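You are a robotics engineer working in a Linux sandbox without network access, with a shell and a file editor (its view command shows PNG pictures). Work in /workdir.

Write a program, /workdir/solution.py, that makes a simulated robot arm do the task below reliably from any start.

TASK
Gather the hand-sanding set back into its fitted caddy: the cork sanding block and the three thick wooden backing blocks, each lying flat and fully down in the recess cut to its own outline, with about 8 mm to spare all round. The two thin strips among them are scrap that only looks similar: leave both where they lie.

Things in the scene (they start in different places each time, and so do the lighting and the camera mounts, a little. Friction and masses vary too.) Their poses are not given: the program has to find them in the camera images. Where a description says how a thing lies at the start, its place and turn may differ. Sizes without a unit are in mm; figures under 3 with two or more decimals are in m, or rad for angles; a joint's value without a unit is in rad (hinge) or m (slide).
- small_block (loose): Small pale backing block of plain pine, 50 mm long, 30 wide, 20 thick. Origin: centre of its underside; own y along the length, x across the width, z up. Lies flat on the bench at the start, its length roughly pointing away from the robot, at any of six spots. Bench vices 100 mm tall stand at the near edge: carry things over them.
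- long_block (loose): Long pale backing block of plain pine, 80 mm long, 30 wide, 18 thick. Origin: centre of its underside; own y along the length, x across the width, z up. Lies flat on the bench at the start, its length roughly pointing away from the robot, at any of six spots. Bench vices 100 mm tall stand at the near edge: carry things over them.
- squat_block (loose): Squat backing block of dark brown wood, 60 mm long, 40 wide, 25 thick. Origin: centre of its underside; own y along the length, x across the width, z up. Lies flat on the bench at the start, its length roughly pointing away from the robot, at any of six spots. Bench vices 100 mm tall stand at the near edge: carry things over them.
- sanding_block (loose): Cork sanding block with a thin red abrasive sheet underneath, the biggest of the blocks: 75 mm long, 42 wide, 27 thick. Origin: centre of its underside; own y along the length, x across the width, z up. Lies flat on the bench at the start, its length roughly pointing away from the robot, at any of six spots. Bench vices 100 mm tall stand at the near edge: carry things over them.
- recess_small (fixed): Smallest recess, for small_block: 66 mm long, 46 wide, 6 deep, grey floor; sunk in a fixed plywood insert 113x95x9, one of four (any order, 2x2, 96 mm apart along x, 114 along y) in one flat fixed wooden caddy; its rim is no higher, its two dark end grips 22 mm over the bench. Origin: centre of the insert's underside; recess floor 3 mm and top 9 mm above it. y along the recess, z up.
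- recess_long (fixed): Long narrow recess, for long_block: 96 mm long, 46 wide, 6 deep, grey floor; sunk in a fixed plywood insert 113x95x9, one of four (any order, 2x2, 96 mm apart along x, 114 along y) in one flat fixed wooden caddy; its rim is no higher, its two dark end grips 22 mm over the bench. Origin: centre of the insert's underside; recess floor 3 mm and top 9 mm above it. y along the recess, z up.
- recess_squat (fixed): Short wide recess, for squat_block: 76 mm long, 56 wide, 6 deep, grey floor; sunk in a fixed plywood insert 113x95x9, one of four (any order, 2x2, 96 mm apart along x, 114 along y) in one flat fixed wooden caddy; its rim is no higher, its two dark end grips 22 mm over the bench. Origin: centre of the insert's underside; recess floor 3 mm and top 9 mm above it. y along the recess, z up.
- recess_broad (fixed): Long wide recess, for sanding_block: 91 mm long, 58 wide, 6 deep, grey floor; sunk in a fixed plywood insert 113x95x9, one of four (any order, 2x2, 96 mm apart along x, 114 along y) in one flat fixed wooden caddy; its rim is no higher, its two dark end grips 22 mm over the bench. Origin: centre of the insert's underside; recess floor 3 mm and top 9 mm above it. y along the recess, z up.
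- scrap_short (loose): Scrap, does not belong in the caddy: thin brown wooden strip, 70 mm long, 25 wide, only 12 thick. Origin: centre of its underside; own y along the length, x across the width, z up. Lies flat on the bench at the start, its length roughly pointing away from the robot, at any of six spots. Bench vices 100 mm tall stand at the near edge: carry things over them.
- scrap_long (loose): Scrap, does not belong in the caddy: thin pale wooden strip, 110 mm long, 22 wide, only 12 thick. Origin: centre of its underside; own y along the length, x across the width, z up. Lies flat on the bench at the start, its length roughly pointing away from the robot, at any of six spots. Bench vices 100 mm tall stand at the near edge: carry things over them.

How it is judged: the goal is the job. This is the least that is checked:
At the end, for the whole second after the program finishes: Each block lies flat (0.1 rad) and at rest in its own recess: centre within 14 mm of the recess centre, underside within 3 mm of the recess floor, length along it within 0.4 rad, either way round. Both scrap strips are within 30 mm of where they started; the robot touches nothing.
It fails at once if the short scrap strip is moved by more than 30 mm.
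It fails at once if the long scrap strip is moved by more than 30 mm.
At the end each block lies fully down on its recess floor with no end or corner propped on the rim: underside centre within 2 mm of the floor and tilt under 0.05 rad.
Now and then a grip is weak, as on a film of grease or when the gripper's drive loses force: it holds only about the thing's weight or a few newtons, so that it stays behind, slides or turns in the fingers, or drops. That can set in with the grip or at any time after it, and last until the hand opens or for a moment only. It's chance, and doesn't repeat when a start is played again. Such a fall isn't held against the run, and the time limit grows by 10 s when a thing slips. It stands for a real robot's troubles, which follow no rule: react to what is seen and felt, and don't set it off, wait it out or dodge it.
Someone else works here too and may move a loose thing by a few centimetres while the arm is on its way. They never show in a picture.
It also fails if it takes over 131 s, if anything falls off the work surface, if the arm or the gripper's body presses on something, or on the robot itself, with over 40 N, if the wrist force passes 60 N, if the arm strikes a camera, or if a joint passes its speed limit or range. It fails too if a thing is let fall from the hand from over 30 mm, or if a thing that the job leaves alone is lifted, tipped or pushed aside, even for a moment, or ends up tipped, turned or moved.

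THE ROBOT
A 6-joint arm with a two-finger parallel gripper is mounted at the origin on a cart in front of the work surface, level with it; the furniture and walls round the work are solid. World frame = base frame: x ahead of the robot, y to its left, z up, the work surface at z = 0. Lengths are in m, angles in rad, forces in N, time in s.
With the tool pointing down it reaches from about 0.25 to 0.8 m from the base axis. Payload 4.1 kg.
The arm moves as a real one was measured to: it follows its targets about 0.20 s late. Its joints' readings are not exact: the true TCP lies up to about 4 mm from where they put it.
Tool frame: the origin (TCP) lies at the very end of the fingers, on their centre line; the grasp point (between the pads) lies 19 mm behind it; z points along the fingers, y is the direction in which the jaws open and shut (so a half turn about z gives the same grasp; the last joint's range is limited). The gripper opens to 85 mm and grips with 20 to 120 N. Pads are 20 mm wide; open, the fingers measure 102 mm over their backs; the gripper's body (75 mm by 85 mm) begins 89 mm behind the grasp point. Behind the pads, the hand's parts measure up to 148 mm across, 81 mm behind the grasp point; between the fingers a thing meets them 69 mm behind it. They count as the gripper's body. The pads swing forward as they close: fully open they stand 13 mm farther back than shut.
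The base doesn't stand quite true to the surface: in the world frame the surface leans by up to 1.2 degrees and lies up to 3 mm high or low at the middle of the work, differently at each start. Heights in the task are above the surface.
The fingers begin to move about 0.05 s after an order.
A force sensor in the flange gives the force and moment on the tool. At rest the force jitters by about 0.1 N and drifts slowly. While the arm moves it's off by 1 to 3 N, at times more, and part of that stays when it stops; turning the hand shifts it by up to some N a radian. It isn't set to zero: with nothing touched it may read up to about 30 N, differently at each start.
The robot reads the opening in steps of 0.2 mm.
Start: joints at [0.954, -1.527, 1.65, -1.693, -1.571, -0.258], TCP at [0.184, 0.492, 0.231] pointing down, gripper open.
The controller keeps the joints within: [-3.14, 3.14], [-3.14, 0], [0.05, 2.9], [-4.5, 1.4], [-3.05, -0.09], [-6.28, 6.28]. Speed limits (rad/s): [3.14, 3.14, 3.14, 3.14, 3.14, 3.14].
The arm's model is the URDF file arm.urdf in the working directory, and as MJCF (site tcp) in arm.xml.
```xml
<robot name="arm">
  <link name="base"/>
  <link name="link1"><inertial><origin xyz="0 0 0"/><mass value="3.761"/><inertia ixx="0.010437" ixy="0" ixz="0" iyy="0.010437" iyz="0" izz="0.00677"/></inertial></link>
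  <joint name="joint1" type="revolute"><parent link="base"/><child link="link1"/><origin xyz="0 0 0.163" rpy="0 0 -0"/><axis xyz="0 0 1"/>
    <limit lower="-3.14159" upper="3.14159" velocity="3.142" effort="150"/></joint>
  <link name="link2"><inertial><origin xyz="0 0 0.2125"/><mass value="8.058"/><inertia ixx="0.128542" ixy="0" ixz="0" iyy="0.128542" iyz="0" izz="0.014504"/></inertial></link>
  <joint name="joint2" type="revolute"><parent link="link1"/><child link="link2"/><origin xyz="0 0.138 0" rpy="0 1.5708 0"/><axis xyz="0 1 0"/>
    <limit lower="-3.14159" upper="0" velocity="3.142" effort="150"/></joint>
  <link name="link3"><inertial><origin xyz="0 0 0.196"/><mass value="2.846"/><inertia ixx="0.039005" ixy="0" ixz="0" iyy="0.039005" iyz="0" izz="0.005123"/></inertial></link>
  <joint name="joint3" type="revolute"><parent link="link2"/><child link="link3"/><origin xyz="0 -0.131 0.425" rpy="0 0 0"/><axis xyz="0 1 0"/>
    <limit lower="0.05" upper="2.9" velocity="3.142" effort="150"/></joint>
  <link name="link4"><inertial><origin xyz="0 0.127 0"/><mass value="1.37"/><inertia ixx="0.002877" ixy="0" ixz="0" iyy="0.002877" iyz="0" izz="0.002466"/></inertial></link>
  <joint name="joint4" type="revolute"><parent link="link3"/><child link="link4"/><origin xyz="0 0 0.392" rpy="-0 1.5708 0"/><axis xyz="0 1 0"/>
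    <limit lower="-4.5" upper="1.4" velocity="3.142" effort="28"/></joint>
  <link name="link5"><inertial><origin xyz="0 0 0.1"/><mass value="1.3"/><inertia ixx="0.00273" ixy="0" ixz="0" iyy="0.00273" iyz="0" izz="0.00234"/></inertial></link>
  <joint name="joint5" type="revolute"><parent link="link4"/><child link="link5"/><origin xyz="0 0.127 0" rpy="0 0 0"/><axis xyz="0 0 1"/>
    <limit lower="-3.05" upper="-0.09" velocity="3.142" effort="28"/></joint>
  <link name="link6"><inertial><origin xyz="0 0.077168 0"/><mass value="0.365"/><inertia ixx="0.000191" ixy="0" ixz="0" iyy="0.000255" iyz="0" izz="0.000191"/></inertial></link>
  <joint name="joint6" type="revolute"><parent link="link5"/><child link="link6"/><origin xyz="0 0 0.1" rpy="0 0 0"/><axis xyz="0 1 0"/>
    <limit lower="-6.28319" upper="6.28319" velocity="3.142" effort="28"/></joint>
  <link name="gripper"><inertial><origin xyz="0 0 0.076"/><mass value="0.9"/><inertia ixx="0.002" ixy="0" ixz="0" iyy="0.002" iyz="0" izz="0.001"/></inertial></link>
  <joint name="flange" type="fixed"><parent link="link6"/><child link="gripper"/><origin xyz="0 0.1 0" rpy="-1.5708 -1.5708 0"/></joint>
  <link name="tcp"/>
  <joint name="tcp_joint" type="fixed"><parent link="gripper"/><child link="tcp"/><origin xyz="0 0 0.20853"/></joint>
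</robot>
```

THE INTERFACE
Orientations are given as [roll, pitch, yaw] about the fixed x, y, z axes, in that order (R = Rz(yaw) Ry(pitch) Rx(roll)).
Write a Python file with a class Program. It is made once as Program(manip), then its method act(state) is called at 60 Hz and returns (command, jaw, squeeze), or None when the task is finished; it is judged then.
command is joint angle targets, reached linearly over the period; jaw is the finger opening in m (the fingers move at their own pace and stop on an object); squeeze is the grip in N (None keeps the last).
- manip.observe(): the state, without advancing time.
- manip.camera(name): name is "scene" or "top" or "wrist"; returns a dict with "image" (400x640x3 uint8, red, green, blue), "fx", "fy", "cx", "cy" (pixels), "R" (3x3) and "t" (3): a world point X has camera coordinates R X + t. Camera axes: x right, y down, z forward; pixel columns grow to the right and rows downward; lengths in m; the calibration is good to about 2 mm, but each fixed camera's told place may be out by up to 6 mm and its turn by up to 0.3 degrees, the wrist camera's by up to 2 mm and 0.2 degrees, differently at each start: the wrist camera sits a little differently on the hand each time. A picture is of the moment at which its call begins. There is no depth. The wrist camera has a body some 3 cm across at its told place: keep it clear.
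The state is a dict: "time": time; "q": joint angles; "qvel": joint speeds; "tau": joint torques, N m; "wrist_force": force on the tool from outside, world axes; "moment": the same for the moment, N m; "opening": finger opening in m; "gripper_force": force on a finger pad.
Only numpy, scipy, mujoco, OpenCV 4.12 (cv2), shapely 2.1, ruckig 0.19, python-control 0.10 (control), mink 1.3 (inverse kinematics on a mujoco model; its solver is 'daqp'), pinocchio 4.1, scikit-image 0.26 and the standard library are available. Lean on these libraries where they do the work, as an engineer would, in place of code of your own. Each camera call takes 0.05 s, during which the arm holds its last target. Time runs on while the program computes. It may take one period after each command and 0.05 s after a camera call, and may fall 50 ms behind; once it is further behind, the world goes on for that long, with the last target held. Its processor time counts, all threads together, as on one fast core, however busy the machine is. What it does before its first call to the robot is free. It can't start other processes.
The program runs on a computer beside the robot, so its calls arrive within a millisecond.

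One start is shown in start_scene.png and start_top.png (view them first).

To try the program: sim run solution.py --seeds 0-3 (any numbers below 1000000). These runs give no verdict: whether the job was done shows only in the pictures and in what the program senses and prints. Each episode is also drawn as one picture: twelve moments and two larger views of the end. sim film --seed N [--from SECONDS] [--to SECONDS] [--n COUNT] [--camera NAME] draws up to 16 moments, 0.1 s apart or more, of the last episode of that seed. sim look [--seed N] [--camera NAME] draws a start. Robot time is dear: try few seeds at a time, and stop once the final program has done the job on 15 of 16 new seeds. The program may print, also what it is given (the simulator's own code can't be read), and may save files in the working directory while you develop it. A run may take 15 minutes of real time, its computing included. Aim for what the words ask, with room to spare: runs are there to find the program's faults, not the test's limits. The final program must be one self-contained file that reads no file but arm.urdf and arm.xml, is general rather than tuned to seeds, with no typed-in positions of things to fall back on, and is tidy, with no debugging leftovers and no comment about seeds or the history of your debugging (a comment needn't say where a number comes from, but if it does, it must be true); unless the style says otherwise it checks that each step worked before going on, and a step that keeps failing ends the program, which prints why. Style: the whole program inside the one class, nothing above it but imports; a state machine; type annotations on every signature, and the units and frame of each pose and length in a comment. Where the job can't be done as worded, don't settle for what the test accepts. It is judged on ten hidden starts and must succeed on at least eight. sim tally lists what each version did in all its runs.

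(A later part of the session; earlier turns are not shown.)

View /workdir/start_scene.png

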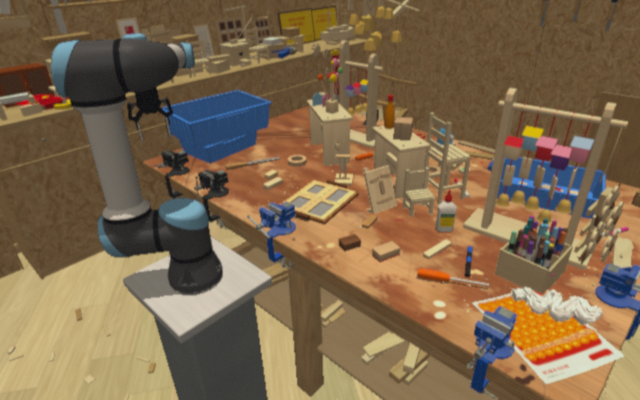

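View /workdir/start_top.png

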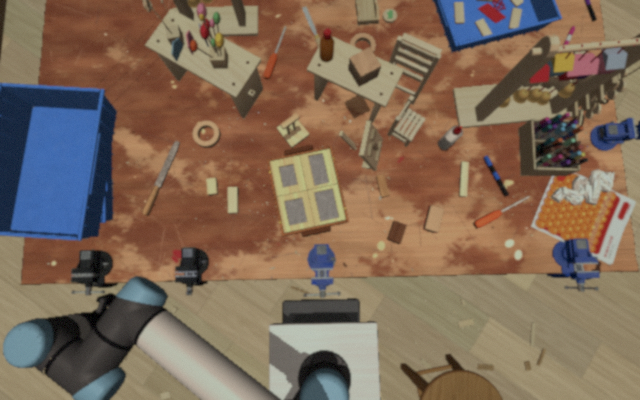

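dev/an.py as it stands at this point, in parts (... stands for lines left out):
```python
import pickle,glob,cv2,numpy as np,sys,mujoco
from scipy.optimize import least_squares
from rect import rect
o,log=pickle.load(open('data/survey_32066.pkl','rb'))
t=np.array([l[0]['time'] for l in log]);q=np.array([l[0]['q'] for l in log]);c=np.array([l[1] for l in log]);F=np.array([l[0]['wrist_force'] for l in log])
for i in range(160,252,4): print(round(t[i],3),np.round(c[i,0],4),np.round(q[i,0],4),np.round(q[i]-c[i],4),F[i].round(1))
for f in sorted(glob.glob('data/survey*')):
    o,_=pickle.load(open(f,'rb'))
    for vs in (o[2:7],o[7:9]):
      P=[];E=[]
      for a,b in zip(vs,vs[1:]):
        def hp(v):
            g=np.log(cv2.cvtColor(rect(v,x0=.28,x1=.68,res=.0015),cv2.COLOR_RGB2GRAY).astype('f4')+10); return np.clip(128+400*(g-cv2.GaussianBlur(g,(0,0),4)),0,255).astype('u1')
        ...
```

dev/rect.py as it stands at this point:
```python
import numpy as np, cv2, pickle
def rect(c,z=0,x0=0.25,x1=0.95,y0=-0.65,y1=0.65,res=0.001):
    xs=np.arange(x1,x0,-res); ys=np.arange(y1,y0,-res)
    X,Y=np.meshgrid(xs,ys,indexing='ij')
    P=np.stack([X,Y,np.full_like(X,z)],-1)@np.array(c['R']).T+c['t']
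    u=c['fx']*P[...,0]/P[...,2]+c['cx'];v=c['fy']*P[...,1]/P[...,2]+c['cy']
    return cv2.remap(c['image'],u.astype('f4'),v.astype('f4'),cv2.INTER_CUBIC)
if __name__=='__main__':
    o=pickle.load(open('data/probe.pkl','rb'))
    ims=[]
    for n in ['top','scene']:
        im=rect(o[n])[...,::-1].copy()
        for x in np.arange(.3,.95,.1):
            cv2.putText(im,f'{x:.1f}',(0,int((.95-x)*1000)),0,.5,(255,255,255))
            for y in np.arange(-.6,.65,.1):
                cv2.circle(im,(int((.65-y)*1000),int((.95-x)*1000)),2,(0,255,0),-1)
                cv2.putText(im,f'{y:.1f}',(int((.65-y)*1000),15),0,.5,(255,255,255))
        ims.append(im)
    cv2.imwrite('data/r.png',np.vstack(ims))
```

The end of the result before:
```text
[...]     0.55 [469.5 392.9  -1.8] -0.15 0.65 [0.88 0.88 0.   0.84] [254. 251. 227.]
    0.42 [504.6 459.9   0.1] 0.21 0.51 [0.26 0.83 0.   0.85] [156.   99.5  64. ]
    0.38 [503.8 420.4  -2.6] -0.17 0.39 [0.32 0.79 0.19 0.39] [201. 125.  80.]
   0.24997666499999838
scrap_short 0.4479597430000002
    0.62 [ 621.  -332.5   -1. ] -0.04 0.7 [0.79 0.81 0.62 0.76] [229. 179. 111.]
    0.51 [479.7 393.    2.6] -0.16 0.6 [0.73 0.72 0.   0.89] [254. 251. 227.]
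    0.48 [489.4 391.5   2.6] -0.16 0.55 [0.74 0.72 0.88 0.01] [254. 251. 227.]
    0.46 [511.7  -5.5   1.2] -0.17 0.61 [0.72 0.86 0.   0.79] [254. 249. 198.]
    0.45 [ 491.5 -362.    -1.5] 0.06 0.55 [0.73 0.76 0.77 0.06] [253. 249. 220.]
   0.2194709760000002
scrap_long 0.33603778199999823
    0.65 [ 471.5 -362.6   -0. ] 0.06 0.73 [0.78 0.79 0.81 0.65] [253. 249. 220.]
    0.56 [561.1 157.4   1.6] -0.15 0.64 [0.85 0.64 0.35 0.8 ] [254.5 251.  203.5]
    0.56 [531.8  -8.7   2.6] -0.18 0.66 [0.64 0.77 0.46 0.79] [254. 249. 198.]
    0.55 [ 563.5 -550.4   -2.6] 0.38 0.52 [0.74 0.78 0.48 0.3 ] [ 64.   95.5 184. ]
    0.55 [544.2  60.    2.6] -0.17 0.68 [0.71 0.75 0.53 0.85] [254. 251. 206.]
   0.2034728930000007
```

```bash
cd /workdir; cat > solution.py <<'E'
from __future__ import annotations

import itertools
from collections import Counter
from collections.abc import Callable, Generator, Sequence
from enum import Enum, auto
from typing import Any, NamedTuple

import cv2
import mink
import mujoco
import numpy as np
import ruckig
from scipy.optimize import least_squares, linear_sum_assignment
from scipy.spatial.transform import Rotation
from shapely import MultiPoint, Polygon


class Program:
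    """Puts the four sanding blocks into their recesses, guided by the wrist camera.

    Lengths are in m, angles in rad, forces in N and times in s, unless marked px (pixels).

    Frames:
      base:  the robot's world frame.
      bench: the base frame tipped and raised so that z = 0 is the measured bench top.
      tool:  origin at the TCP, z along the fingers, y along the jaws' travel.
      box:   origin at the centre of a box, x along its length, y across it, z up.

    A hand pose is [x, y, z, heading, tilt] of the TCP in the bench frame. At heading 0 the jaws
    travel along y and the camera is on the robot's side; tilt is a turn about the jaw axis.
    A box pose is [x, y, z, roll, pitch, yaw] of a box frame in the bench frame.
    An area is (x min, x max, y min, y max) in the bench frame.
    """

    class State(Enum):
        SURVEY = auto()
        CHOOSE = auto()
        APPROACH = auto()
        GRASP = auto()
        CARRY = auto()
        PLACE = auto()
        CHECK = auto()
        SEARCH = auto()
        INSPECT = auto()
        STOP = auto()
        DONE = auto()

    class Kind(NamedTuple):
        size: tuple[float, float, float]  # length, width, thickness; m
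        redness: tuple[float, float]  # range of log(red / green) on its top, lit or shaded
        recess: tuple[float, float] | None  # length, width of its recess; m; None for scrap

    class Box(NamedTuple):
        size: np.ndarray  # extent along the box frame's x, y, z; m
        pose: np.ndarray  # box pose; m, rad; bench frame
        score: float = 0.0  # how well the pictures bear it out, at most 1

    class View(NamedTuple):
        image: np.ndarray  # RGB
        projection: np.ndarray  # 3x3, from a bench-frame ray to homogeneous px
        eye: np.ndarray  # the camera's place; m; bench frame
        clear: np.ndarray  # 1 where the hand does not hide the scene, else 0
        gradient: tuple[np.ndarray, np.ndarray]  # of log colour, per px, along columns and rows

    KINDS = {
        "sanding_block": Kind((0.075, 0.042, 0.027), (-0.04, 0.28), (0.091, 0.058)),
        "squat_block": Kind((0.060, 0.040, 0.025), (0.26, 0.70), (0.076, 0.056)),
        "long_block": Kind((0.080, 0.030, 0.018), (-0.04, 0.22), (0.096, 0.046)),
        "small_block": Kind((0.050, 0.030, 0.020), (-0.04, 0.22), (0.066, 0.046)),
        "scrap_short": Kind((0.070, 0.025, 0.012), (0.08, 0.40), None),
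        "scrap_long": Kind((0.110, 0.022, 0.012), (-0.04, 0.22), None),
    }
    BLOCKS = tuple(name for name, kind in KINDS.items() if kind.recess)

    FLOOR_Z, RIM_Z = 0.003, 0.009  # recess floor and rim; m; bench frame
    RECESS_PITCH = (0.114, 0.096)  # spacing along and across the recesses; m
    CADDY_SIZE = (0.250, 0.214)  # outline along and across the recesses; m

    WORK_AREA = (0.29, 0.72, -0.54, 0.60)  # the area searched; m; bench frame
    LANE_X = 0.50  # sideways travel stays this side of the tall clutter; m; bench frame
    SURVEY_Y = (0.36, 0.18, 0.0, -0.18, -0.36)  # viewpoints along the lane; m; bench frame
    SURVEY_Z = 0.23  # TCP height for wide views; m; bench frame
    TRAVEL_Z = 0.125  # TCP height at which a held block clears the vices; m; bench frame
    TIP_HEIGHT = 0.009  # fingertips above a held block's underside, to clear the rim; m
    PAD = (0.022, 0.009, 0.040)  # a finger's end along tool x, y, z; m

    PERIOD = 1 / 60  # s
    FAST, CARRYING, SLOW, CREEP = 0.55, 0.35, 0.03, 0.008  # TCP speeds; m/s
    SQUEEZE = 30.0  # N
    TOUCH = 5.0  # change of wrist force that counts as contact; N
    MIN_SCORE = 0.36  # least score at which a box counts as seen
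    MAX_FAILURES = 4  # per step and block

    # Log RGB to brightness and two colour contrasts; the contrasts show pale wood on a pale bench.
    OPPONENT = np.array([[1 / 3, 1 / 3, 1 / 3], [2, -2, 0], [0, 2, -2]], np.float32)
    EDGE_KNEE = 0.04  # log colour gradient, per px, at which an edge counts half
    # The edges of a box: the axis each runs along, then (axis, side) of the two faces it joins.
    EDGES = [(a, (b, side_b), (c, side_c)) for a, b, c in ((0, 1, 2), (1, 0, 2), (2, 0, 1))
             for side_c in (1, -1) for side_b in (1, -1)]
    TOP_EDGES = [0, 1, 4, 5]

    def __init__(self, manip: Any) -> None:
        cv2.setNumThreads(1)
        self.manip = manip
        self.arm = mink.Configuration(mujoco.MjModel.from_xml_path("arm.xml"))
        self.tcp_task = mink.FrameTask("tcp", "site", position_cost=1.0, orientation_cost=1.0)
        self.joint_limits = [mink.ConfigurationLimit(self.arm.model)]

        self.bench_rotation = np.eye(3)  # bench frame's axes in the base frame
        self.bench_origin = np.zeros(3)  # m; base frame
        self.camera_twist = 0.0  # correction to the camera's told turn about the vertical; rad
        self.grey_limit = 0.0  # log(red / blue) below which a colour is a recess floor's
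        self.pieces: dict[str, Program.Box] = {}
        self.recesses: dict[str, Program.Box] = {}
        self.caddy = Polygon()  # outline; m; bench frame
        self.name = ""  # the block being worked on
        self.held = np.zeros(3)  # its centre's x and z (m) and its pitch (rad), see held_box
        self.failures: Counter[tuple[str, str]] = Counter()

        self.sensed = manip.observe()
        self.joints = np.array(self.sensed["q"])  # targets; rad
        self.hand = self.measured_hand()  # commanded hand pose; m, rad; bench frame
        self.jaw = 0.085  # commanded opening; m
        self.machine = self.run()

    def act(self, state: dict[str, Any]) -> tuple[np.ndarray, float, float] | None:
        self.sensed = state
        try:
            next(self.machine)
        except StopIteration:
            return None
        return self.joints, self.jaw, self.SQUEEZE

    # States. Each yields once per control period and returns the state that follows it.

    def run(self) -> Generator[None, None, None]:
        state = self.State.SURVEY
        while state is not self.State.DONE:
            state = yield from getattr(self, "state_" + state.name.lower())()

    def failed(self, why: str, retry: State) -> State:
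        """Count a failed step; the same failure over and over ends the program."""
        self.failures[self.name, why] += 1
        count = self.failures[self.name, why]
        print(f"{self.sensed['time']:.1f} s, {self.name or 'survey'}: {why}")
        if count < self.MAX_FAILURES:
            return retry
        print(f"Giving up, as that has happened {count} times.")
        return self.State.STOP

    def state_survey(self) -> Generator[None, None, State]:
        """Sweep the bench; measure its plane, the recesses and all six pieces."""
        shift = -0.015 * self.failures.total()  # fresh viewpoints on a repeat; m along bench x
        pictures = []
        for y in sorted(self.SURVEY_Y, reverse=bool(self.hand[1] > 0)):
            yield from self.move([[self.LANE_X + shift, y, self.SURVEY_Z, 0, 0]], self.FAST)
            pictures.append((yield from self.photograph()))
        if not self.level(pictures):
            return self.failed("the bench plane could not be measured", self.State.SURVEY)
        self.hand = self.measured_hand()
        views = [self.make_view(picture) for picture in pictures]
        if not self.find_caddy(views):
            return self.failed("the four recesses were not found", self.State.SURVEY)
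        self.find_pieces(views)
        missing = [name for name in self.BLOCKS if name not in self.pieces]
        if missing:
            return self.failed(f"{', '.join(missing)} not found", self.State.SURVEY)
        return self.State.CHOOSE

    def state_choose(self) -> Generator[None, None, State]:
        """Take the nearest block that is not yet home."""
        yield
        distance = {name: np.linalg.norm(self.pieces[name].pose[:2] - self.hand[:2])
                    for name in self.BLOCKS if not self.is_home(name)}
        if not distance:
            return self.State.INSPECT
        self.name = min(distance, key=distance.get)
        return self.State.APPROACH

    def state_approach(self) -> Generator[None, None, State]:
        """Come down over the block in stages, looking again at each, as it may have been moved."""
        for gap in (0.06, 0.02, 0.02, 0.02):  # fingertips above the block; m
            before = self.pieces[self.name]
            grasp, self.jaw = self.plan_grasp(before)
            grasp[2] = self.corners(before)[:, 2].max() + gap
            yield from self.move(self.route(grasp), self.FAST)
            if not self.track(self.name, (yield from self.look())):
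                return self.failed("it is not where it was last seen", self.State.SEARCH)
            moved = np.linalg.norm(self.pieces[self.name].pose[:2] - before.pose[:2])
            if gap < 0.03 and moved < 0.004:
                return self.State.GRASP
        return self.failed("its measured place does not settle", self.State.SEARCH)

    def state_grasp(self) -> Generator[None, None, State]:
        """Lower the open fingers round the block, close them, and check width and force."""
        block = self.pieces[self.name]
        grasp, self.jaw = self.plan_grasp(block)
        top = self.corners(block)[:, 2].max()  # m; bench frame
        yield from self.move([[*grasp[:2], top + 0.006, *grasp[3:]]], self.FAST)
        yield from self.settle(0.002)
        if (yield from self.lower(grasp[2], self.SLOW, self.sensed["wrist_force"])):
            if self.hand[2] > block.pose[2] + block.size[2] / 2 - 0.007:
                return self.failed("a finger met something on the way down", self.State.SEARCH)
            yield from self.move([self.hand + [0, 0, 0.002, 0, 0]], self.SLOW)
        yield from self.settle(0.001)
        opened, self.jaw = self.jaw, 0.0
        yield from self.wait_for_fingers()
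        if not self.is_holding() or self.sensed["gripper_force"] < self.SQUEEZE / 2:
            self.jaw = opened
            yield from self.wait_for_fingers()
            return self.failed("the grip has the wrong width or is weak", self.State.APPROACH)
        offset = self.hand_rotation(self.hand).inv().apply(block.pose[:3] - self.hand[:3])
        self.held = np.array([offset[0], offset[2], 0.0])
        return self.State.CARRY

    def state_carry(self) -> Generator[None, None, State]:
        """Carry the block to just above its recess, feeling all the way whether it is there."""
        above = self.plan_place() + [0, 0, 0.045, 0, 0]
        if (yield from self.move(self.route(above), self.CARRYING, self.has_lost_block)):
            return self.failed("it slipped out of the fingers", self.State.SEARCH)
        return self.State.PLACE

    def state_place(self) -> Generator[None, None, State]:
        """See how the block now sits in the fingers, set it down by touch, and let go."""
        view = yield from self.look()
        if self.has_lost_block():
            return self.failed("it slipped out of the fingers", self.State.SEARCH)
        self.measure_held(view)
        seat = self.plan_place()
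        yield from self.move([seat + [0, 0, 0.016, 0, 0]], self.CARRYING)
        yield from self.settle(0.002)
        unloaded = self.sensed["wrist_force"]
        touched = yield from self.lower(seat[2] + 0.008, self.SLOW, unloaded)
        if not touched:
            touched = yield from self.lower(seat[2] - 0.005, self.CREEP, unloaded)
        yield from self.wait(0.15)
        self.pieces[self.name] = self.held_box(self.hand)
        self.jaw = self.KINDS[self.name].size[1] + 0.018
        yield from self.wait_for_fingers()
        return self.State.CHECK

    def state_check(self) -> Generator[None, None, State]:
        """Rise and see whether the block lies within its recess."""
        yield from self.move([[*self.hand[:2], 0.085, self.hand[3], 0]], self.FAST)
        recess = self.recesses[self.name]
        self.pieces[self.name] = self.seated_box(self.name)
        if not self.track(self.name, (yield from self.look())) or not self.is_home(self.name):
            return self.failed("it does not lie in its recess", self.State.SEARCH)
        return self.State.CHOOSE

    def state_search(self) -> Generator[None, None, State]:
        """Find a lost block again: near the hand first, then over the whole bench."""
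        yield from self.move([[*self.hand[:2], self.SURVEY_Z, self.hand[3], 0]], self.FAST)
        self.jaw = 0.085
        y = float(np.clip(self.hand[1], min(self.SURVEY_Y), max(self.SURVEY_Y)))
        nearby = (*self.WORK_AREA[:2], y - 0.2, y + 0.2)
        for stops, area in (((y - 0.1, y + 0.1), nearby), (self.SURVEY_Y, self.WORK_AREA)):
            views = []
            for stop in stops:
                yield from self.move([[self.LANE_X, stop, self.SURVEY_Z, 0, 0]], self.FAST)
                views.append((yield from self.look()))
            if self.find_fallen(self.name, views, area):
                return self.State.CHOOSE if self.is_home(self.name) else self.State.APPROACH
        return self.failed("it is nowhere to be seen", self.State.SEARCH)

    def state_inspect(self) -> Generator[None, None, State]:
        """Look over the filled caddy from two sides; finish only if every block is down in it."""
        centre = self.caddy.centroid  # m; bench frame
        side = np.sign(self.hand[1] - centre.y) or 1.0
        views = []
        for y in (centre.y + side * 0.07, centre.y - side * 0.07):
            yield from self.move(self.route(np.array([centre.x + 0.02, y, 0.17, 0, 0])), self.FAST)
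            views.append((yield from self.look()))
        for self.name in self.BLOCKS:
            self.pieces[self.name] = self.fit_freely(self.name, self.pieces[self.name], views)
            if self.pieces[self.name].score < self.MIN_SCORE or not self.is_home(self.name):
                return self.failed("it is not down in its recess", self.State.SEARCH)
        print("All four blocks lie in their recesses.")
        return self.State.DONE

    def state_stop(self) -> Generator[None, None, State]:
        """Leave the empty hand clear of the work."""
        height = max(self.hand[2], self.TRAVEL_Z)  # m; bench frame
        yield from self.move([[*self.hand[:2], height, *self.hand[3:]]], self.CARRYING)
        yield from self.settle(0.002)
        return self.State.DONE

    # Planning

    def plan_grasp(self, block: Box) -> tuple[np.ndarray, float]:
        """Hand pose (m, rad; bench frame) and opening (m) that keep the fingers off neighbours."""
        length, width, thickness = block.size
        along = Rotation.from_euler("xyz", block.pose[3:]).apply([1, 0, 0])
        along *= np.copysign(1, along[0])
        heading, tilt = np.arctan2(along[1], along[0]), -np.arcsin(along[2])
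        rotation = self.hand_rotation(np.array([0, 0, 0, heading, tilt]))
        depth = self.TIP_HEIGHT - self.pad_retreat(width) - thickness / 2  # TCP along box z; m
        others = [self.outline(box) for name, box in self.pieces.items() if name != self.name]
        options = []
        for shift, spare in itertools.product((0, -0.2, 0.2, -0.35, 0.35), (0.011, 0.008, 0.005)):
            tcp = block.pose[:3] + rotation.apply([shift * length, 0, depth])  # m; bench frame
            fingers = [self.outline(self.Box(np.array(self.PAD), np.r_[
                tcp + rotation.apply([0, side * (width / 2 + spare + self.PAD[1] / 2), 0]),
                0, 0, heading])) for side in (-1, 1)]
            room = min(finger.distance(other) - finger.intersection(other).area / self.PAD[0]
                       for finger in fingers for other in others)  # m
            if any(finger.intersects(self.caddy) for finger in fingers):
                tcp[2] = max(tcp[2], self.RIM_Z + 0.002)
            options.append((min(room, 0.005), np.r_[tcp, heading, tilt], width + 2 * spare))
        _, pose, opening = options[int(np.argmax([option[0] for option in options]))]
        return pose, opening

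    def plan_place(self) -> np.ndarray:
        """Hand pose (m, rad; bench frame) at which the held block lies on its recess floor."""
        seated = self.seated_box(self.name).pose
        hand = np.array([0, 0, 0, seated[5], np.clip(-self.held[2], -0.4, 0.4)])
        block = self.held_box(hand)
        hand[:2] = seated[:2] - block.pose[:2]
        hand[2] = self.FLOOR_Z - self.corners(block)[:, 2].min()
        return hand

    def route(self, goal: np.ndarray) -> list[np.ndarray]:
        """Hand poses (m, rad; bench frame) that lead to the goal by way of the lane."""
        if np.linalg.norm(goal[:2] - self.hand[:2]) < 0.05 and abs(goal[3] - self.hand[3]) < 0.5:
            height = max(goal[2], self.hand[2])
            return [np.r_[self.hand[:2], height, self.hand[3:]],
                    np.r_[goal[:2], height, goal[3:]], goal]
        start = np.r_[self.hand[:2], max(self.hand[2], self.TRAVEL_Z), self.hand[3:]]
        end = np.r_[goal[:2], max(goal[2], self.TRAVEL_Z), goal[3:]]
        if all(self.caddy.intersects(MultiPoint([pose[:2]])) for pose in (start, end)):
            return [start, end, goal]
        lane = [np.r_[min(pose[0], self.LANE_X), pose[1:]] for pose in (start, end)]
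        return [start, *lane, end, goal]

    def seated_box(self, name: str) -> Box:
        """The block as it should end up."""
        size = np.array(self.KINDS[name].size)
        pose = self.recesses[name].pose.copy()
        pose[2] = self.FLOOR_Z + size[2] / 2
        return self.Box(size, pose)

    def held_box(self, hand: np.ndarray) -> Box:
        """The held block with the hand at this hand pose (m, rad; bench frame)."""
        centre = hand[:3] + self.hand_rotation(hand).apply([self.held[0], 0, self.held[1]])
        return self.Box(self.pieces[self.name].size,
                        np.r_[centre, 0, hand[4] + self.held[2], hand[3]])

    def is_home(self, name: str) -> bool:
        """Whether the block, as last seen, lies level and low with all corners inside the rim."""
        block = self.pieces[name]
        inside = self.outline(self.recesses[name]).buffer(-0.002).contains(self.outline(block))
        top = self.FLOOR_Z + self.KINDS[name].size[2]  # m; bench frame
        return inside and self.corners(block)[:, 2].max() < top + 0.005

    def corners(self, box: Box) -> np.ndarray:
        """The eight corners; m; bench frame."""
        signs = np.array(list(itertools.product((-0.5, 0.5), repeat=3)))
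        return Rotation.from_euler("xyz", box.pose[3:]).apply(signs * box.size) + box.pose[:3]

    def outline(self, box: Box) -> Polygon:
        """The box seen from above; m; bench frame."""
        return MultiPoint(self.corners(box)[:, :2]).convex_hull

    # Arm and gripper

    @staticmethod
    def hand_rotation(hand: np.ndarray) -> Rotation:
        """Turn, in the bench frame, of the tool frame with its x and z reversed (so z is up)."""
        return Rotation.from_euler("yz", [hand[4], hand[3]])

    @staticmethod
    def pad_retreat(opening: float) -> float:
        """How far the fingertips stand behind the TCP at this opening; both in m."""
        return 0.013 * (opening / 0.085) ** 2

    def tool_in_base(self) -> mink.SE3:
        """The tool frame by the joint readings; m; base frame."""
        self.arm.update(self.sensed["q"])
        return self.arm.get_transform_frame_to_world("tcp", "site")

    def measured_hand(self) -> np.ndarray:
        """The hand pose by the joint readings; m, rad; bench frame."""
        tool = self.tool_in_base()
        ahead = -self.bench_rotation.T @ tool.rotation().as_matrix()[:, 0]
        place = (tool.translation() - self.bench_origin) @ self.bench_rotation
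        return np.r_[place, np.arctan2(ahead[1], ahead[0]), -np.arcsin(ahead[2])]

    def command(self, hand: np.ndarray) -> None:
        """Set the joint targets for a hand pose (m, rad; bench frame) near the last one."""
        self.hand = hand
        axes = self.bench_rotation @ self.hand_rotation(hand).as_matrix() * [-1, 1, -1]
        place = self.bench_rotation @ hand[:3] + self.bench_origin  # m; base frame
        self.tcp_task.set_target(
            mink.SE3.from_rotation_and_translation(mink.SO3.from_matrix(axes), place))
        self.arm.update(self.joints)
        for _ in range(2):
            rates = mink.solve_ik(self.arm, [self.tcp_task], self.PERIOD, "daqp",
                                  limits=self.joint_limits)
            self.arm.integrate_inplace(rates, self.PERIOD)
        self.joints = self.arm.q

    def move(self, poses: Sequence[Sequence[float]], speed: float,
             interrupt: Callable[[], bool] | None = None) -> Generator[None, None, bool]:
        """Pass through hand poses (m, rad; bench frame) at this speed (m/s), rounding the corners.

        Returns whether it was interrupted.
        """
        origin, legs, start, end = self.hand, [], 0.0, 0.0
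        for step in np.diff([origin, *poses], axis=0):
            length = max(np.linalg.norm(step[:3]), 0.3 * np.abs(step[3:]).max())  # m
            if length < 1e-4:
                continue
            order, profile = ruckig.InputParameter(1), ruckig.Trajectory(1)
            order.target_position, order.max_velocity = [length], [speed]
            order.max_acceleration, order.max_jerk = [max(4 * speed, 0.5)], [14.0]
            ruckig.Ruckig(1).calculate(order, profile)
            legs.append((start, profile, step / length))
            end = max(end, start + profile.duration)
            start += profile.duration - min(0.2, profile.duration / 3)
        for time in np.arange(self.PERIOD, end + self.PERIOD, self.PERIOD):
            if interrupt and interrupt():
                return True
            self.command(origin + sum(
                direction * profile.at_time(np.clip(time - begin, 0, profile.duration))[0][0]
                for begin, profile, direction in legs))
            yield
        return False

    def lower(self, z: float, speed: float, unloaded: np.ndarray) -> Generator[None, None, bool]:
        """Lower the TCP to height z (m; bench frame), or until it touches; returns which."""
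        def touching() -> bool:
            return self.sensed["wrist_force"][2] - unloaded[2] > self.TOUCH

        if not (yield from self.move([[*self.hand[:2], z, *self.hand[3:]]], speed, touching)):
            return False
        self.command(np.r_[self.hand[:2], self.measured_hand()[2], self.hand[3:]])
        return True

    def wait(self, duration: float) -> Generator[None, None, None]:
        for _ in range(round(duration / self.PERIOD)):
            yield

    def settle(self, tolerance: float) -> Generator[None, None, None]:
        """Wait, for a second at most, until all joints are this near their targets (rad)."""
        for _ in range(60):
            yield
            if np.abs(self.sensed["q"] - self.joints).max() < tolerance:
                return

    def wait_for_fingers(self) -> Generator[None, None, None]:
        """Wait, for two seconds at most, until the fingers have come to rest."""
        yield from self.wait(0.15)
        for _ in range(20):
            before = self.sensed["opening"]
            yield from self.wait(0.1)
            if abs(self.sensed["opening"] - before) < 0.0003:
                return

    def is_holding(self) -> bool:
        return abs(self.sensed["opening"] - self.pieces[self.name].size[1]) < 0.0035

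    def has_lost_block(self) -> bool:
        return self.sensed["opening"] < self.pieces[self.name].size[1] - 0.006

    # Pictures

    def photograph(self) -> Generator[None, None, dict[str, Any]]:
        """A wrist picture taken at rest, with a mask of what the hand leaves clear."""
        yield from self.settle(0.002)
        picture = dict(self.manip.camera("wrist"))
        picture["K"] = np.array([[picture["fx"], 0, picture["cx"]],
                                 [0, picture["fy"], picture["cy"]], [0, 0, 1]])
        black = (picture["image"].max(axis=2) < 26).astype(np.uint8)
        labels = cv2.connectedComponents(black)[1]
        hidden = np.isin(labels, labels[-1][black[-1] > 0]).astype(np.uint8)
        tool, opening = self.tool_in_base(), self.sensed["opening"]
        for side in (-1, 1):
            centre = [0, side * (opening + self.PAD[1]) / 2,
                      -self.pad_retreat(opening) - self.PAD[2] / 2]  # m; tool frame
            pad = self.corners(self.Box(np.array(self.PAD), np.r_[centre, 0, 0, 0]))
            pad = pad @ tool.rotation().as_matrix().T + tool.translation()  # m; base frame
            rays = (pad @ picture["R"].T + picture["t"]) @ picture["K"].T
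            pixels = np.round(rays[:, :2] / rays[:, 2:]).astype(np.int32)
            cv2.fillConvexPoly(hidden, cv2.convexHull(pixels), 1)
        picture["clear"] = 1 - cv2.dilate(hidden, np.ones((7, 7), np.uint8)).astype(np.float32)
        return picture

    def look(self) -> Generator[None, None, View]:
        return self.make_view((yield from self.photograph()))

    def make_view(self, picture: dict[str, Any]) -> View:
        twist = Rotation.from_euler("z", self.camera_twist).as_matrix()
        projection = picture["K"] @ picture["R"] @ twist.T @ self.bench_rotation
        eye = (-picture["R"].T @ picture["t"] - self.bench_origin) @ self.bench_rotation
        return self.View(picture["image"], projection, eye, picture["clear"],
                         self.colour_gradient(picture["image"]))

    def colour_gradient(self, image: np.ndarray) -> tuple[np.ndarray, np.ndarray]:
        """Gradient of log colour, which is much the same in light and in shade."""
        smooth = cv2.GaussianBlur(image.astype(np.float32), (0, 0), 0.7)
        colour = cv2.transform(np.log(smooth + 12), self.OPPONENT)
        return cv2.Sobel(colour, -1, 1, 0, scale=1 / 8), cv2.Sobel(colour, -1, 0, 1, scale=1 / 8)

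    @staticmethod
    def project(view: View, points: np.ndarray) -> np.ndarray:
        """Pixels of points (m; bench frame)."""
        rays = (points - view.eye) @ view.projection.T
        return (rays[..., :2] / rays[..., 2:]).astype(np.float32)

    @staticmethod
    def rectify(view: View, layer: np.ndarray, area: Sequence[float], z: float,
                cell: float) -> np.ndarray:
        """Map a picture onto an area at height z (m; bench frame): columns along x, rows along y."""
        corner = np.array([area[0], area[2], z]) - view.eye
        homography = view.projection @ np.column_stack([[cell, 0, 0], [0, cell, 0], corner])
        shape = round((area[1] - area[0]) / cell), round((area[3] - area[2]) / cell)
        return cv2.warpPerspective(layer, homography, shape,
                                   flags=cv2.INTER_LINEAR | cv2.WARP_INVERSE_MAP)

    # Bench and caddy

    def level(self, pictures: list[dict[str, Any]]) -> bool:
        """Fit the bench plane and the camera's twist so that the wood grain agrees between views."""
        self.bench_rotation, self.bench_origin, self.camera_twist = np.eye(3), np.zeros(3), 0.0
        area, cell = self.WORK_AREA, 0.0015  # m
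        maps = []
        for view in map(self.make_view, pictures):
            grey = cv2.cvtColor(view.image, cv2.COLOR_RGB2GRAY)
            shade = np.log(self.rectify(view, grey, area, 0, cell).astype(np.float32) + 10)
            grain = np.clip(128 + 400 * (shade - cv2.GaussianBlur(shade, (0, 0), 4)), 0, 255)
            clear = (self.rectify(view, view.clear, area, 0, cell) > 0.99).astype(np.uint8)
            maps.append((view.eye, grain.astype(np.uint8), cv2.erode(clear, np.ones((19, 19)))))
        eyes, rays = [], []  # of each feature in a pair of views; m; base frame
        for (eye_a, a, clear_a), (eye_b, b, clear_b) in itertools.pairwise(maps):
            in_a = cv2.goodFeaturesToTrack(a, 600, 0.001, 8, mask=clear_a & clear_b)
            in_b = cv2.calcOpticalFlowPyrLK(a, b, in_a, None, winSize=(17, 17), maxLevel=1)[0]
            back = cv2.calcOpticalFlowPyrLK(b, a, in_b, None, winSize=(17, 17), maxLevel=1)[0]
            good = np.linalg.norm(back - in_a, axis=2).ravel() < 0.3
            points = np.concatenate([in_a, in_b], axis=1)[good] * cell + [area[0], area[2]]
            eyes.append(np.broadcast_to([eye_a, eye_b], (len(points), 2, 3)))
            rays.append(np.pad(points, ((0, 0), (0, 0), (0, 1))) - eyes[-1])
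        eyes, rays = np.vstack(eyes), np.vstack(rays)

        def mismatch(guess: np.ndarray) -> np.ndarray:
            """Gaps (m) between paired rays on the plane, for [slope x, slope y, height, twist]."""
            turned = rays @ Rotation.from_euler("z", guess[3]).as_matrix().T
            normal = np.array([-guess[0], -guess[1], 1])
            hits = eyes + turned * ((guess[2] - eyes @ normal) / (turned @ normal))[..., None]
            return (hits[:, 0, :2] - hits[:, 1, :2]).ravel()

        if len(rays) < 100:
            return False
        fit = least_squares(mismatch, np.zeros(4), loss="soft_l1", f_scale=0.0005)
        fit = least_squares(mismatch, fit.x, loss="cauchy", f_scale=0.0003)
        if np.median(np.abs(fit.fun)) > 0.001:
            return False
        slope_x, slope_y, height, self.camera_twist = fit.x
        self.bench_rotation = Rotation.from_rotvec([slope_y, -slope_x, 0]).as_matrix()
        self.bench_origin = np.array([0, 0, height])
        return True

    @staticmethod
    def warmth(colours: np.ndarray) -> np.ndarray:
        """log(red / blue): low on grey. Overexposed colours, which are wood, get 1."""
        red, blue = colours[..., 0].astype(np.float32), colours[..., 2].astype(np.float32)
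        return np.where(red > 248, np.float32(1), np.log((red + 12) / (blue + 12)))

    def find_caddy(self, views: list[View]) -> bool:
        """Find the four grey floors, tell them apart by size, and fit the 2x2 layout to them."""
        area, cell = self.WORK_AREA, 0.001  # m
        z = (self.FLOOR_Z + self.RIM_Z) / 2  # at this height what shows of a floor is centred
        warmth = [self.warmth(self.rectify(view, view.image, area, z, cell)) for view in views]
        weights = [self.rectify(view, view.clear, area, z, cell) for view in views]
        rows = area[2] + cell * np.arange(len(weights[0]))[:, None]  # y; m; bench frame
        for view, weight in zip(views, weights):
            weight *= np.exp(-((rows - view.eye[1]) / 0.2) ** 2)
        sizes = np.array([self.KINDS[name].recess for name in self.BLOCKS])
        best = 0.012  # largest misfit accepted; m
        self.recesses = {}
        for limit in (0.10, 0.15, 0.20, 0.26, 0.33):
            votes = sum(np.where(w < limit, weight, -weight) for w, weight in zip(warmth, weights))
            grey = cv2.morphologyEx((votes > 0).astype(np.uint8), cv2.MORPH_OPEN, np.ones((5, 5)))
            floors = []
            for contour in cv2.findContours(grey, cv2.RETR_LIST, cv2.CHAIN_APPROX_SIMPLE)[0]:
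                _, sides, angle = cv2.minAreaRect(contour)
                moments = cv2.moments(contour)
                if moments["m00"] > max(0.8 * np.prod(sides), 0.002 / cell ** 2):
                    centre = np.array([moments["m10"], moments["m01"]]) / moments["m00"] * cell
                    yaw = np.radians(angle + 90 * (sides[0] < sides[1]))
                    floors.append([*(centre + area[::2]), *np.sort(sides)[::-1] * cell, yaw])
            if len(floors) < 4:
                continue
            floors = np.array(floors)  # x, y (m; bench frame), length, width (m), yaw (rad)
            errors = np.linalg.norm(sizes[:, None] - floors[None, :, 2:4], axis=2)
            matches = linear_sum_assignment(errors)
            floors = floors[matches[1]]
            middle = floors[:, :2].mean(axis=0)
            seen = (floors[:, :2] - middle) @ [1, 1j]
            rough = np.exp(0.5j * np.angle(np.exp(2j * floors[:, 4]).sum()))
            slots = (np.sign((seen / rough).real) * self.RECESS_PITCH[0]
                     + np.sign((seen / rough).imag) * self.RECESS_PITCH[1] * 1j) / 2
            yaw = np.angle(np.vdot(slots, seen))
            places = slots * np.exp(1j * yaw)
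            misfit = errors[matches].max() + np.abs(places - seen).max()
            if misfit < best:
                best, self.grey_limit = misfit, limit
                self.caddy = self.outline(
                    self.Box(np.r_[self.CADDY_SIZE, 0], np.r_[middle, 0, 0, 0, yaw]))
                self.recesses = {
                    name: self.Box(np.r_[size, self.RIM_Z - self.FLOOR_Z],
                                   np.r_[middle + [place.real, place.imag], z, 0, 0, yaw])
                    for name, size, place in zip(self.BLOCKS, sizes, places)}
        return bool(self.recesses)

    # Blocks and strips

    def find_pieces(self, views: list[View]) -> None:
        """Find all six pieces on the bench; where two claim one place, the better fit keeps it."""
        found = []
        for name, kind in self.KINDS.items():
            for box in self.propose(np.array(kind.size), 0.0, views, self.WORK_AREA, 4, self.caddy):
                found.append((name, self.fit(name, box, views, (0.0012, 0.0012, 0, 0, 0, 0.03))))
        self.pieces = {}
        for index in np.argsort([-box.score for _, box in found]):
            name, box = found[index]
            if name not in self.pieces and self.is_credible(name, box):
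                self.pieces[name] = box

    def track(self, name: str, view: View) -> bool:
        """Update a block's place from one close view, allowing for a shift of some centimetres."""
        last = self.pieces[name]
        x, y, z = last.pose[:3]
        area = (x - 0.11, x + 0.11, y - 0.11, y + 0.11)
        guesses = [last, *self.propose(last.size, z - last.size[2] / 2, [view], area, 3)]
        return self.adopt(name, [self.fit(name, box, [view], (0.002, 0.002, 0, 0, 0, 0.035))
                                 for box in guesses])

    def find_fallen(self, name: str, views: list[View], area: Sequence[float]) -> bool:
        """Find a block that may lie on the bench, on the caddy, or propped on something."""
        size = np.array(self.KINDS[name].size)
        guesses = [box for z in (0.001, self.RIM_Z) for box in self.propose(size, z, views, area, 3)]
        return self.adopt(name, [self.fit_freely(name, box, views) for box in guesses])

    def measure_held(self, view: View) -> None:
        """See whether the block has slid or turned between the pads."""

    def adopt(self, name: str, boxes: list[Box]) -> bool:
        """Take the best credible box as the piece; returns whether there is one."""
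        boxes = [box for box in boxes if self.is_credible(name, box)]
        if boxes:
            self.pieces[name] = boxes[int(np.argmax([box.score for box in boxes]))]
        return bool(boxes)

    def is_credible(self, name: str, box: Box) -> bool:
        """Whether the box fits well and is not just another piece seen again."""
        outline = self.outline(box)
        others = [self.outline(other) for key, other in self.pieces.items() if key != name]
        return box.score > self.MIN_SCORE and all(
            outline.intersection(other).area < 0.6 * min(outline.area, other.area)
            for other in others)

    def propose(self, size: np.ndarray, base: float, views: list[View], area: Sequence[float],
                count: int, excluded: Polygon | None = None) -> list[Box]:
        """Likeliest places in an area for a level box standing at height base (m; bench frame).

        The views' edges are pooled at the height of the box's top, where its outline adds up
        and the arm's moving shadow does not, and are then matched with turned rectangles.
        """
        cell, z = 0.002, base + size[2]  # m
        field, cover = 0, 0
        for view in views:
            gx, gy = self.colour_gradient(self.rectify(view, view.image, area, z, cell))
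            xx, yy, xy = (np.einsum("ijk,ijk->ij", a, b) for a, b in ((gx, gx), (gy, gy), (gx, gy)))
            clear = cv2.erode(self.rectify(view, view.clear, area, z, cell), np.ones((5, 5)))
            strength = np.sqrt(xx + yy) + 1e-6
            scale = clear / (strength * (strength + self.EDGE_KNEE))
            field, cover = field + np.dstack([xx - yy, 2 * xy]) * scale[..., None], cover + clear
        field /= np.maximum(cover, min(2, len(views)))[..., None]

        reach = int(np.hypot(*size[:2]) / 2 / cell) + 3
        xs, ys = np.meshgrid(*[np.arange(-reach, reach + 1) * cell] * 2)
        yaws, matches = np.radians(np.arange(-90, 90, 6)), []
        for yaw in yaws:
            along = np.abs(xs * np.cos(yaw) + ys * np.sin(yaw)) - size[0] / 2
            across = np.abs(ys * np.cos(yaw) - xs * np.sin(yaw)) - size[1] / 2
            ends = np.exp(-(along / cell) ** 2) * (across < 0)
            sides = np.exp(-(across / cell) ** 2) * (along < 0)
            template = 0.4 * ends / ends.sum() - 0.6 * sides / sides.sum()
            aligned = field @ np.array([np.cos(2 * yaw), np.sin(2 * yaw)], np.float32)
            matches.append(cv2.filter2D(aligned, -1, template, borderType=cv2.BORDER_CONSTANT))
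        matches = np.array(matches)
        best = matches.max(axis=0)
        if excluded:
            ring = (np.array(excluded.exterior.coords) - area[::2]) / cell
            cv2.fillConvexPoly(best, ring.astype(np.int32), -1)
        boxes = []
        for _ in range(count):
            column, row = cv2.minMaxLoc(best)[3]
            cv2.circle(best, (column, row), 6, -1, cv2.FILLED)
            boxes.append(self.Box(size, np.array([
                area[0] + column * cell, area[2] + row * cell, base + size[2] / 2,
                0, 0, yaws[matches[:, row, column].argmax()]])))
        return boxes

    def fit_freely(self, name: str, box: Box, views: list[View]) -> Box:
        """Fit all six freedoms of a box; a lean is kept only if it clearly fits better."""
        level = self.fit(name, box, views, (0.002, 0.002, 0.002, 0, 0, 0.035))
        leaning = self.fit(name, level, views, (0, 0, 0.0015, 0.1, 0.06, 0))
        leaning = self.fit(name, leaning, views, (0.001, 0.001, 0.001, 0, 0.03, 0))
        return leaning if leaning.score > level.score + 0.04 else level

    def fit(self, name: str, box: Box, views: list[View], steps: Sequence[float]) -> Box:
        """Shift a box onto the edges in the nearest views, and score it by edges and colour.

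        steps gives the first search step for each part of the box pose (m, rad), 0 to hold it.
        """
        ranges = [np.linalg.norm(view.eye - box.pose[:3]) for view in views]
        views = [views[index] for index in np.argsort(ranges)[:3]]
        offsets = np.array(list(itertools.product(*[(0, -s, s) if s else (0,) for s in steps])))
        pose = box.pose
        for shrink in 0.65 ** np.arange(6):
            poses = pose + offsets * shrink
            support = sum(self.edge_support(box.size, poses, view)[0] for view in views)
            pose = poses[support.sum(axis=1).argmax()]
        return self.score(name, self.Box(box.size, pose), views)

    def score(self, name: str, box: Box, views: list[View]) -> Box:
        """Rate a box by all its edges, by its weakest top edge, and by its top's colour."""
        results = [self.edge_support(box.size, box.pose[None], view) for view in views]
        support, weight = sum(r[0][0] for r in results), sum(r[1] for r in results) + 1e-9
        score = (support.sum() / weight.sum() + (support / weight)[self.TOP_EDGES].min()) / 2

        grid = np.array(list(itertools.product(np.linspace(-0.4, 0.4, 7), (-0.3, 0, 0.3), [0.5])))
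        top = Rotation.from_euler("xyz", box.pose[3:]).apply(grid * box.size) + box.pose[:3]
        colours = []
        for view in views:
            pixels = self.project(view, top)[None]
            clear = cv2.remap(view.clear, pixels, None, cv2.INTER_LINEAR) > 0.99
            colours.extend(cv2.remap(view.image, pixels, None, cv2.INTER_LINEAR)[clear])
        if not colours:
            return box._replace(score=0.0)
        colours = np.array(colours, float) + 1
        redness = np.median(np.log(colours[:, 0] / colours[:, 1]))
        score -= 2 * abs(redness - np.clip(redness, *self.KINDS[name].redness))
        score -= 0.3 * np.mean(self.warmth(colours) < self.grey_limit)
        return box._replace(score=float(score))

    def edge_support(self, size: np.ndarray, poses: np.ndarray,
                     view: View) -> tuple[np.ndarray, np.ndarray]:
        """For nearby box poses (m, rad; bench frame): how strongly a view shows each edge.

        Returns the weighted strengths by pose and edge, and the weights, 0 for hidden edges.
        """
        rotations = Rotation.from_euler("xyz", poses[:, 3:]).as_matrix()
        eye = (view.eye - poses[0, :3]) @ rotations[0]  # m; box frame
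        points, weights = np.zeros((12, 12, 3)), np.zeros((12, 1))
        for edge, (a, (b, side_b), (c, side_c)) in enumerate(self.EDGES):
            points[edge, :, a] = np.linspace(-0.88, 0.88, 12)
            points[edge, :, b], points[edge, :, c] = side_b, side_c
            if side_b * eye[b] > size[b] / 2 or side_c * eye[c] > size[c] / 2:
                weights[edge] = np.sqrt(size[a]) * (1 if edge in self.TOP_EDGES else 0.4)
        points = (points * size / 2).reshape(-1, 3) @ rotations.transpose(0, 2, 1)
        pixels = self.project(view, points + poses[:, None, :3])
        clear = cv2.remap(view.clear, pixels[:1], None, cv2.INTER_LINEAR)
        weights = weights * clear.reshape(12, 3, 4).min(axis=2)  # each edge in three stretches
        gx, gy = (cv2.remap(layer, pixels, None, cv2.INTER_LINEAR).reshape(-1, 12, 3, 4, 3).mean(3)
                  for layer in view.gradient)
        run = pixels[:, 11::12] - pixels[:, ::12]
        run /= np.linalg.norm(run, axis=2, keepdims=True) + 1e-6
        dx, dy = run[..., 0, None, None], run[..., 1, None, None]
        across = np.linalg.norm(gy * dx - gx * dy, axis=3)
        along = np.linalg.norm(gx * dx + gy * dy, axis=3)
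        strength = np.maximum(across - along, 0) / (across + self.EDGE_KNEE)
        return (strength * weights).sum(axis=2), weights.sum(axis=1)
E
cat > dev/tail.py <<'E'


import pickle as _pk, copy as _cp
_Base = Program
class Program(_Base):
    def __init__(s, manip):
        np.set_printoptions(precision=3, suppress=True, linewidth=200)
        s.pics=[]; s.log=[]; s.cur=''
        super().__init__(manip)
    def run(s):
        state=s.State.SURVEY
        while state is not s.State.DONE:
            s.cur=state.name; t=s.sensed['time']
            state=yield from getattr(s,'state_'+state.name.lower())()
            s.report(state)
        s.dump()
    def fmt(s,b): return f"({b.pose[0]*1e3:.1f},{b.pose[1]*1e3:.1f},{(b.pose[2]-b.size[2]/2)*1e3:.1f} rpy {b.pose[3]:.2f} {b.pose[4]:.2f} {b.pose[5]:.2f} s{b.score:.2f})"
    def rel(s,n):
        b=s.pieces[n]; r=s.recesses[n]; d=Rotation.from_euler('z',-r.pose[5]).apply(b.pose[:3]-r.pose[:3])*1e3
        return f"{n[:5]} off({d[0]:.1f},{d[1]:.1f}) z{(b.pose[2]-b.size[2]/2)*1e3-3:.1f} yaw{(b.pose[5]-r.pose[5]+1.571)%3.142-1.571:.3f} rp{b.pose[3]:.2f},{b.pose[4]:.2f} s{b.score:.2f}"
    def report(s,nxt):
        t=f"{s.sensed['time']:.1f} {s.cur}"; c=s.cur
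        if c=='SURVEY':
            s.tag=f"{abs(s.pics[0]['pic']['fx'])*1000:.0f}"
            print(t,'tag',s.tag,'grey',s.grey_limit,' '.join(n[:7]+s.fmt(b) for n,b in s.pieces.items()))
        elif c in('APPROACH','SEARCH','TIP'): print(t,s.name,s.fmt(s.pieces[s.name]),s.pieces[s.name].size)
        elif c=='PLACE': print(t,'held',s.held*[1e3,1e3,1],'from',s.h0*[1e3,1e3,1],f'under {(s.corners(s.held_box(s.hand))[:,2].min())*1e3:.1f}')
        elif c=='GRASP': s.h0=s.held.copy()
        elif c=='CHECK': print(t,s.rel(s.name))
        elif c=='INSPECT': print(t,' | '.join(s.rel(n) for n in s.BLOCKS))
    def photograph(s):
        p=yield from super().photograph()
        s.pics.append(dict(pic={**p,'clear':p['clear'].astype('u1')},state=s.cur,name=s.name,t=s.sensed['time'],sensed=dict(s.sensed),hand=s.hand.copy(),held=s.held.copy(),pieces={k:tuple(v) for k,v in s.pieces.items()}))
        return p
    def dump(s):
        _pk.dump(dict(pics=s.pics,log=s.log,cal=(s.bench_rotation,s.bench_origin,s.camera_twist,s.grey_limit),recesses={k:tuple(v) for k,v in s.recesses.items()},caddy=s.caddy),open(f'data/run_{s.tag}.pkl','wb'))
    def act(s,st):
        r=super().act(st); s.log.append((s.cur,st,s.hand.copy(),s.jaw)); return r
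E
cat > dev/off.py <<'E'
import sys,pickle,glob,time,numpy as np,cv2
sys.path.insert(0,'/workdir')
from solution import Program
np.set_printoptions(precision=3,suppress=True,linewidth=200)
class M:
    def __init__(s,st): s.st=st
    def observe(s): return s.st
def drive(g):
    try:
        while True: next(g)
    except StopIteration as e: return e.value
def fmt(b): return f"({b.pose[0]*1e3:.1f},{b.pose[1]*1e3:.1f},{(b.pose[2]-b.size[2]/2)*1e3:.1f} rpy {b.pose[3]:.2f} {b.pose[4]:.2f} {b.pose[5]:.2f} s{b.score:.2f})"
def load(f):
    d=pickle.load(open(f,'rb')); p=Program(M(d['log'][0][1]))
    p.bench_rotation,p.bench_origin,p.camera_twist,p.grey_limit=d['cal']; p.recesses={k:p.Box(*v) for k,v in d['recesses'].items()}; p.caddy=d['caddy']
    for r in d['pics']: r['pic']['clear']=r['pic']['clear'].astype('f4')
    return p,d
def restore(p,r):
    p.pieces={k:p.Box(*v) for k,v in r['pieces'].items()}; p.name=r['name']; p.hand=r['hand'].copy(); p.held=r['held'].copy(); p.sensed=r['sensed']
    return p.make_view(r['pic'])
def draw(p,v,boxes,k=2,col=(0,255,0)):
    im=v.image[...,::-1].copy(); e=cv2.Canny(v.clear.astype('u1')*255,50,100)>0; im[e]=(255,0,255)
    im=cv2.resize(im,None,fx=k,fy=k,interpolation=cv2.INTER_CUBIC)
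    for b in boxes:
        c=((p.project(v,p.corners(b))+.5)*k-.5)
        for i in range(8):
            for j in (1,2,4):
                if not i&j: cv2.line(im,tuple((c[i]*16).astype(int)),tuple((c[i|j]*16).astype(int)),col if (i&1) else (255,128,0),1,cv2.LINE_AA,4)
    return im
if __name__=='__main__':
    for f in sorted(glob.glob('data/survey*')):
        o,log=pickle.load(open(f,'rb')); m=M(log[0][0]); p=Program(m); pics=[]
        for c in o[2:7]:
            m.camera=lambda n:c; p.sensed={**log[0][0],'q':c['q']}; p.joints=c['q']; pics.append(drive(p.photograph()))
        t=time.process_time(); print(p.level(pics)); vs=[p.make_view(c) for c in pics]; print(p.find_caddy(vs),p.grey_limit,time.process_time()-t)
        p.find_pieces(vs); print(time.process_time()-t,{n:fmt(b) for n,b in p.pieces.items()})
        cv2.imwrite('data/r.png',draw(p,vs[2],[*p.pieces.values(),*p.recesses.values()]))
    t=time.process_time(); p.hand=p.measured_hand(); n=sum(1 for _ in p.move([[.5,.3,.2,0,0]],.5)); print(n,(time.process_time()-t)/n)
E
python dev/off.py
```

View /workdir/data/r.png

```text
True
True 0.33 0.4286431580000001
3.2204282820000003 {'small_block': '(602.7,-247.6,0.0 rpy 0.00 0.00 0.21 s0.75)', 'scrap_long': '(613.2,336.0,0.0 rpy 0.00 0.00 0.05 s0.75)', 'long_block': '(555.3,397.9,0.0 rpy 0.00 0.00 0.47 s0.74)', 'squat_block': '(450.5,-251.2,0.0 rpy 0.00 0.00 0.57 s0.65)', 'sanding_block': '(433.6,-417.1,0.0 rpy 0.00 0.00 -0.39 s0.61)', 'scrap_short': '(432.7,-158.9,0.0 rpy 0.00 0.00 0.26 s0.54)'}
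True
True 0.26 0.42680862700000066
3.116049201 {'long_block': '(364.1,285.1,0.0 rpy 0.00 0.00 0.27 s0.72)', 'scrap_long': '(547.0,-205.2,0.0 rpy 0.00 0.00 -0.27 s0.72)', 'squat_block': '(525.0,346.8,0.0 rpy 0.00 0.00 -0.06 s0.58)', 'scrap_short': '(411.7,-302.3,0.0 rpy 0.00 0.00 -0.04 s0.55)', 'small_block': '(525.5,-356.5,0.0 rpy 0.00 0.00 -0.09 s0.54)', 'sanding_block': '(408.6,-234.7,0.0 rpy 0.00 0.00 0.00 s0.47)'}
True
True 0.26 0.3796357669999999
3.0406413080000014 {'small_block': '(432.9,466.0,0.0 rpy 0.00 0.00 0.25 s0.78)', 'sanding_block': '(506.7,386.6,0.0 rpy 0.00 0.00 0.22 s0.73)', 'scrap_long': '(411.1,-320.0,0.0 rpy 0.00 0.00 -0.27 s0.72)', 'squat_block': '(478.0,-230.0,0.0 rpy 0.00 0.00 0.26 s0.72)', 'scrap_short': '(545.5,-354.0,0.0 rpy 0.00 0.00 -0.01 s0.70)', 'long_block': '(466.9,-87.1,0.0 rpy 0.00 0.00 0.84 s0.67)'}
True
True 0.33 0.3670196449999992
2.9559985169999994 {'long_block': '(484.1,390.3,0.0 rpy 0.00 0.00 -0.15 s0.83)', 'sanding_block': '(590.9,-258.9,0.0 rpy 0.00 0.00 0.35 s0.74)', 'scrap_long': '(471.5,-362.7,0.0 rpy 0.00 0.00 0.06 s0.69)', 'small_block': '(408.1,-288.8,0.0 rpy 0.00 0.00 -0.18 s0.67)', 'scrap_short': '(620.7,-332.1,0.0 rpy 0.00 0.00 -0.04 s0.66)', 'squat_block': '(507.2,462.8,0.0 rpy 0.00 0.00 0.22 s0.61)'}
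103 0.00043899680582524636
```

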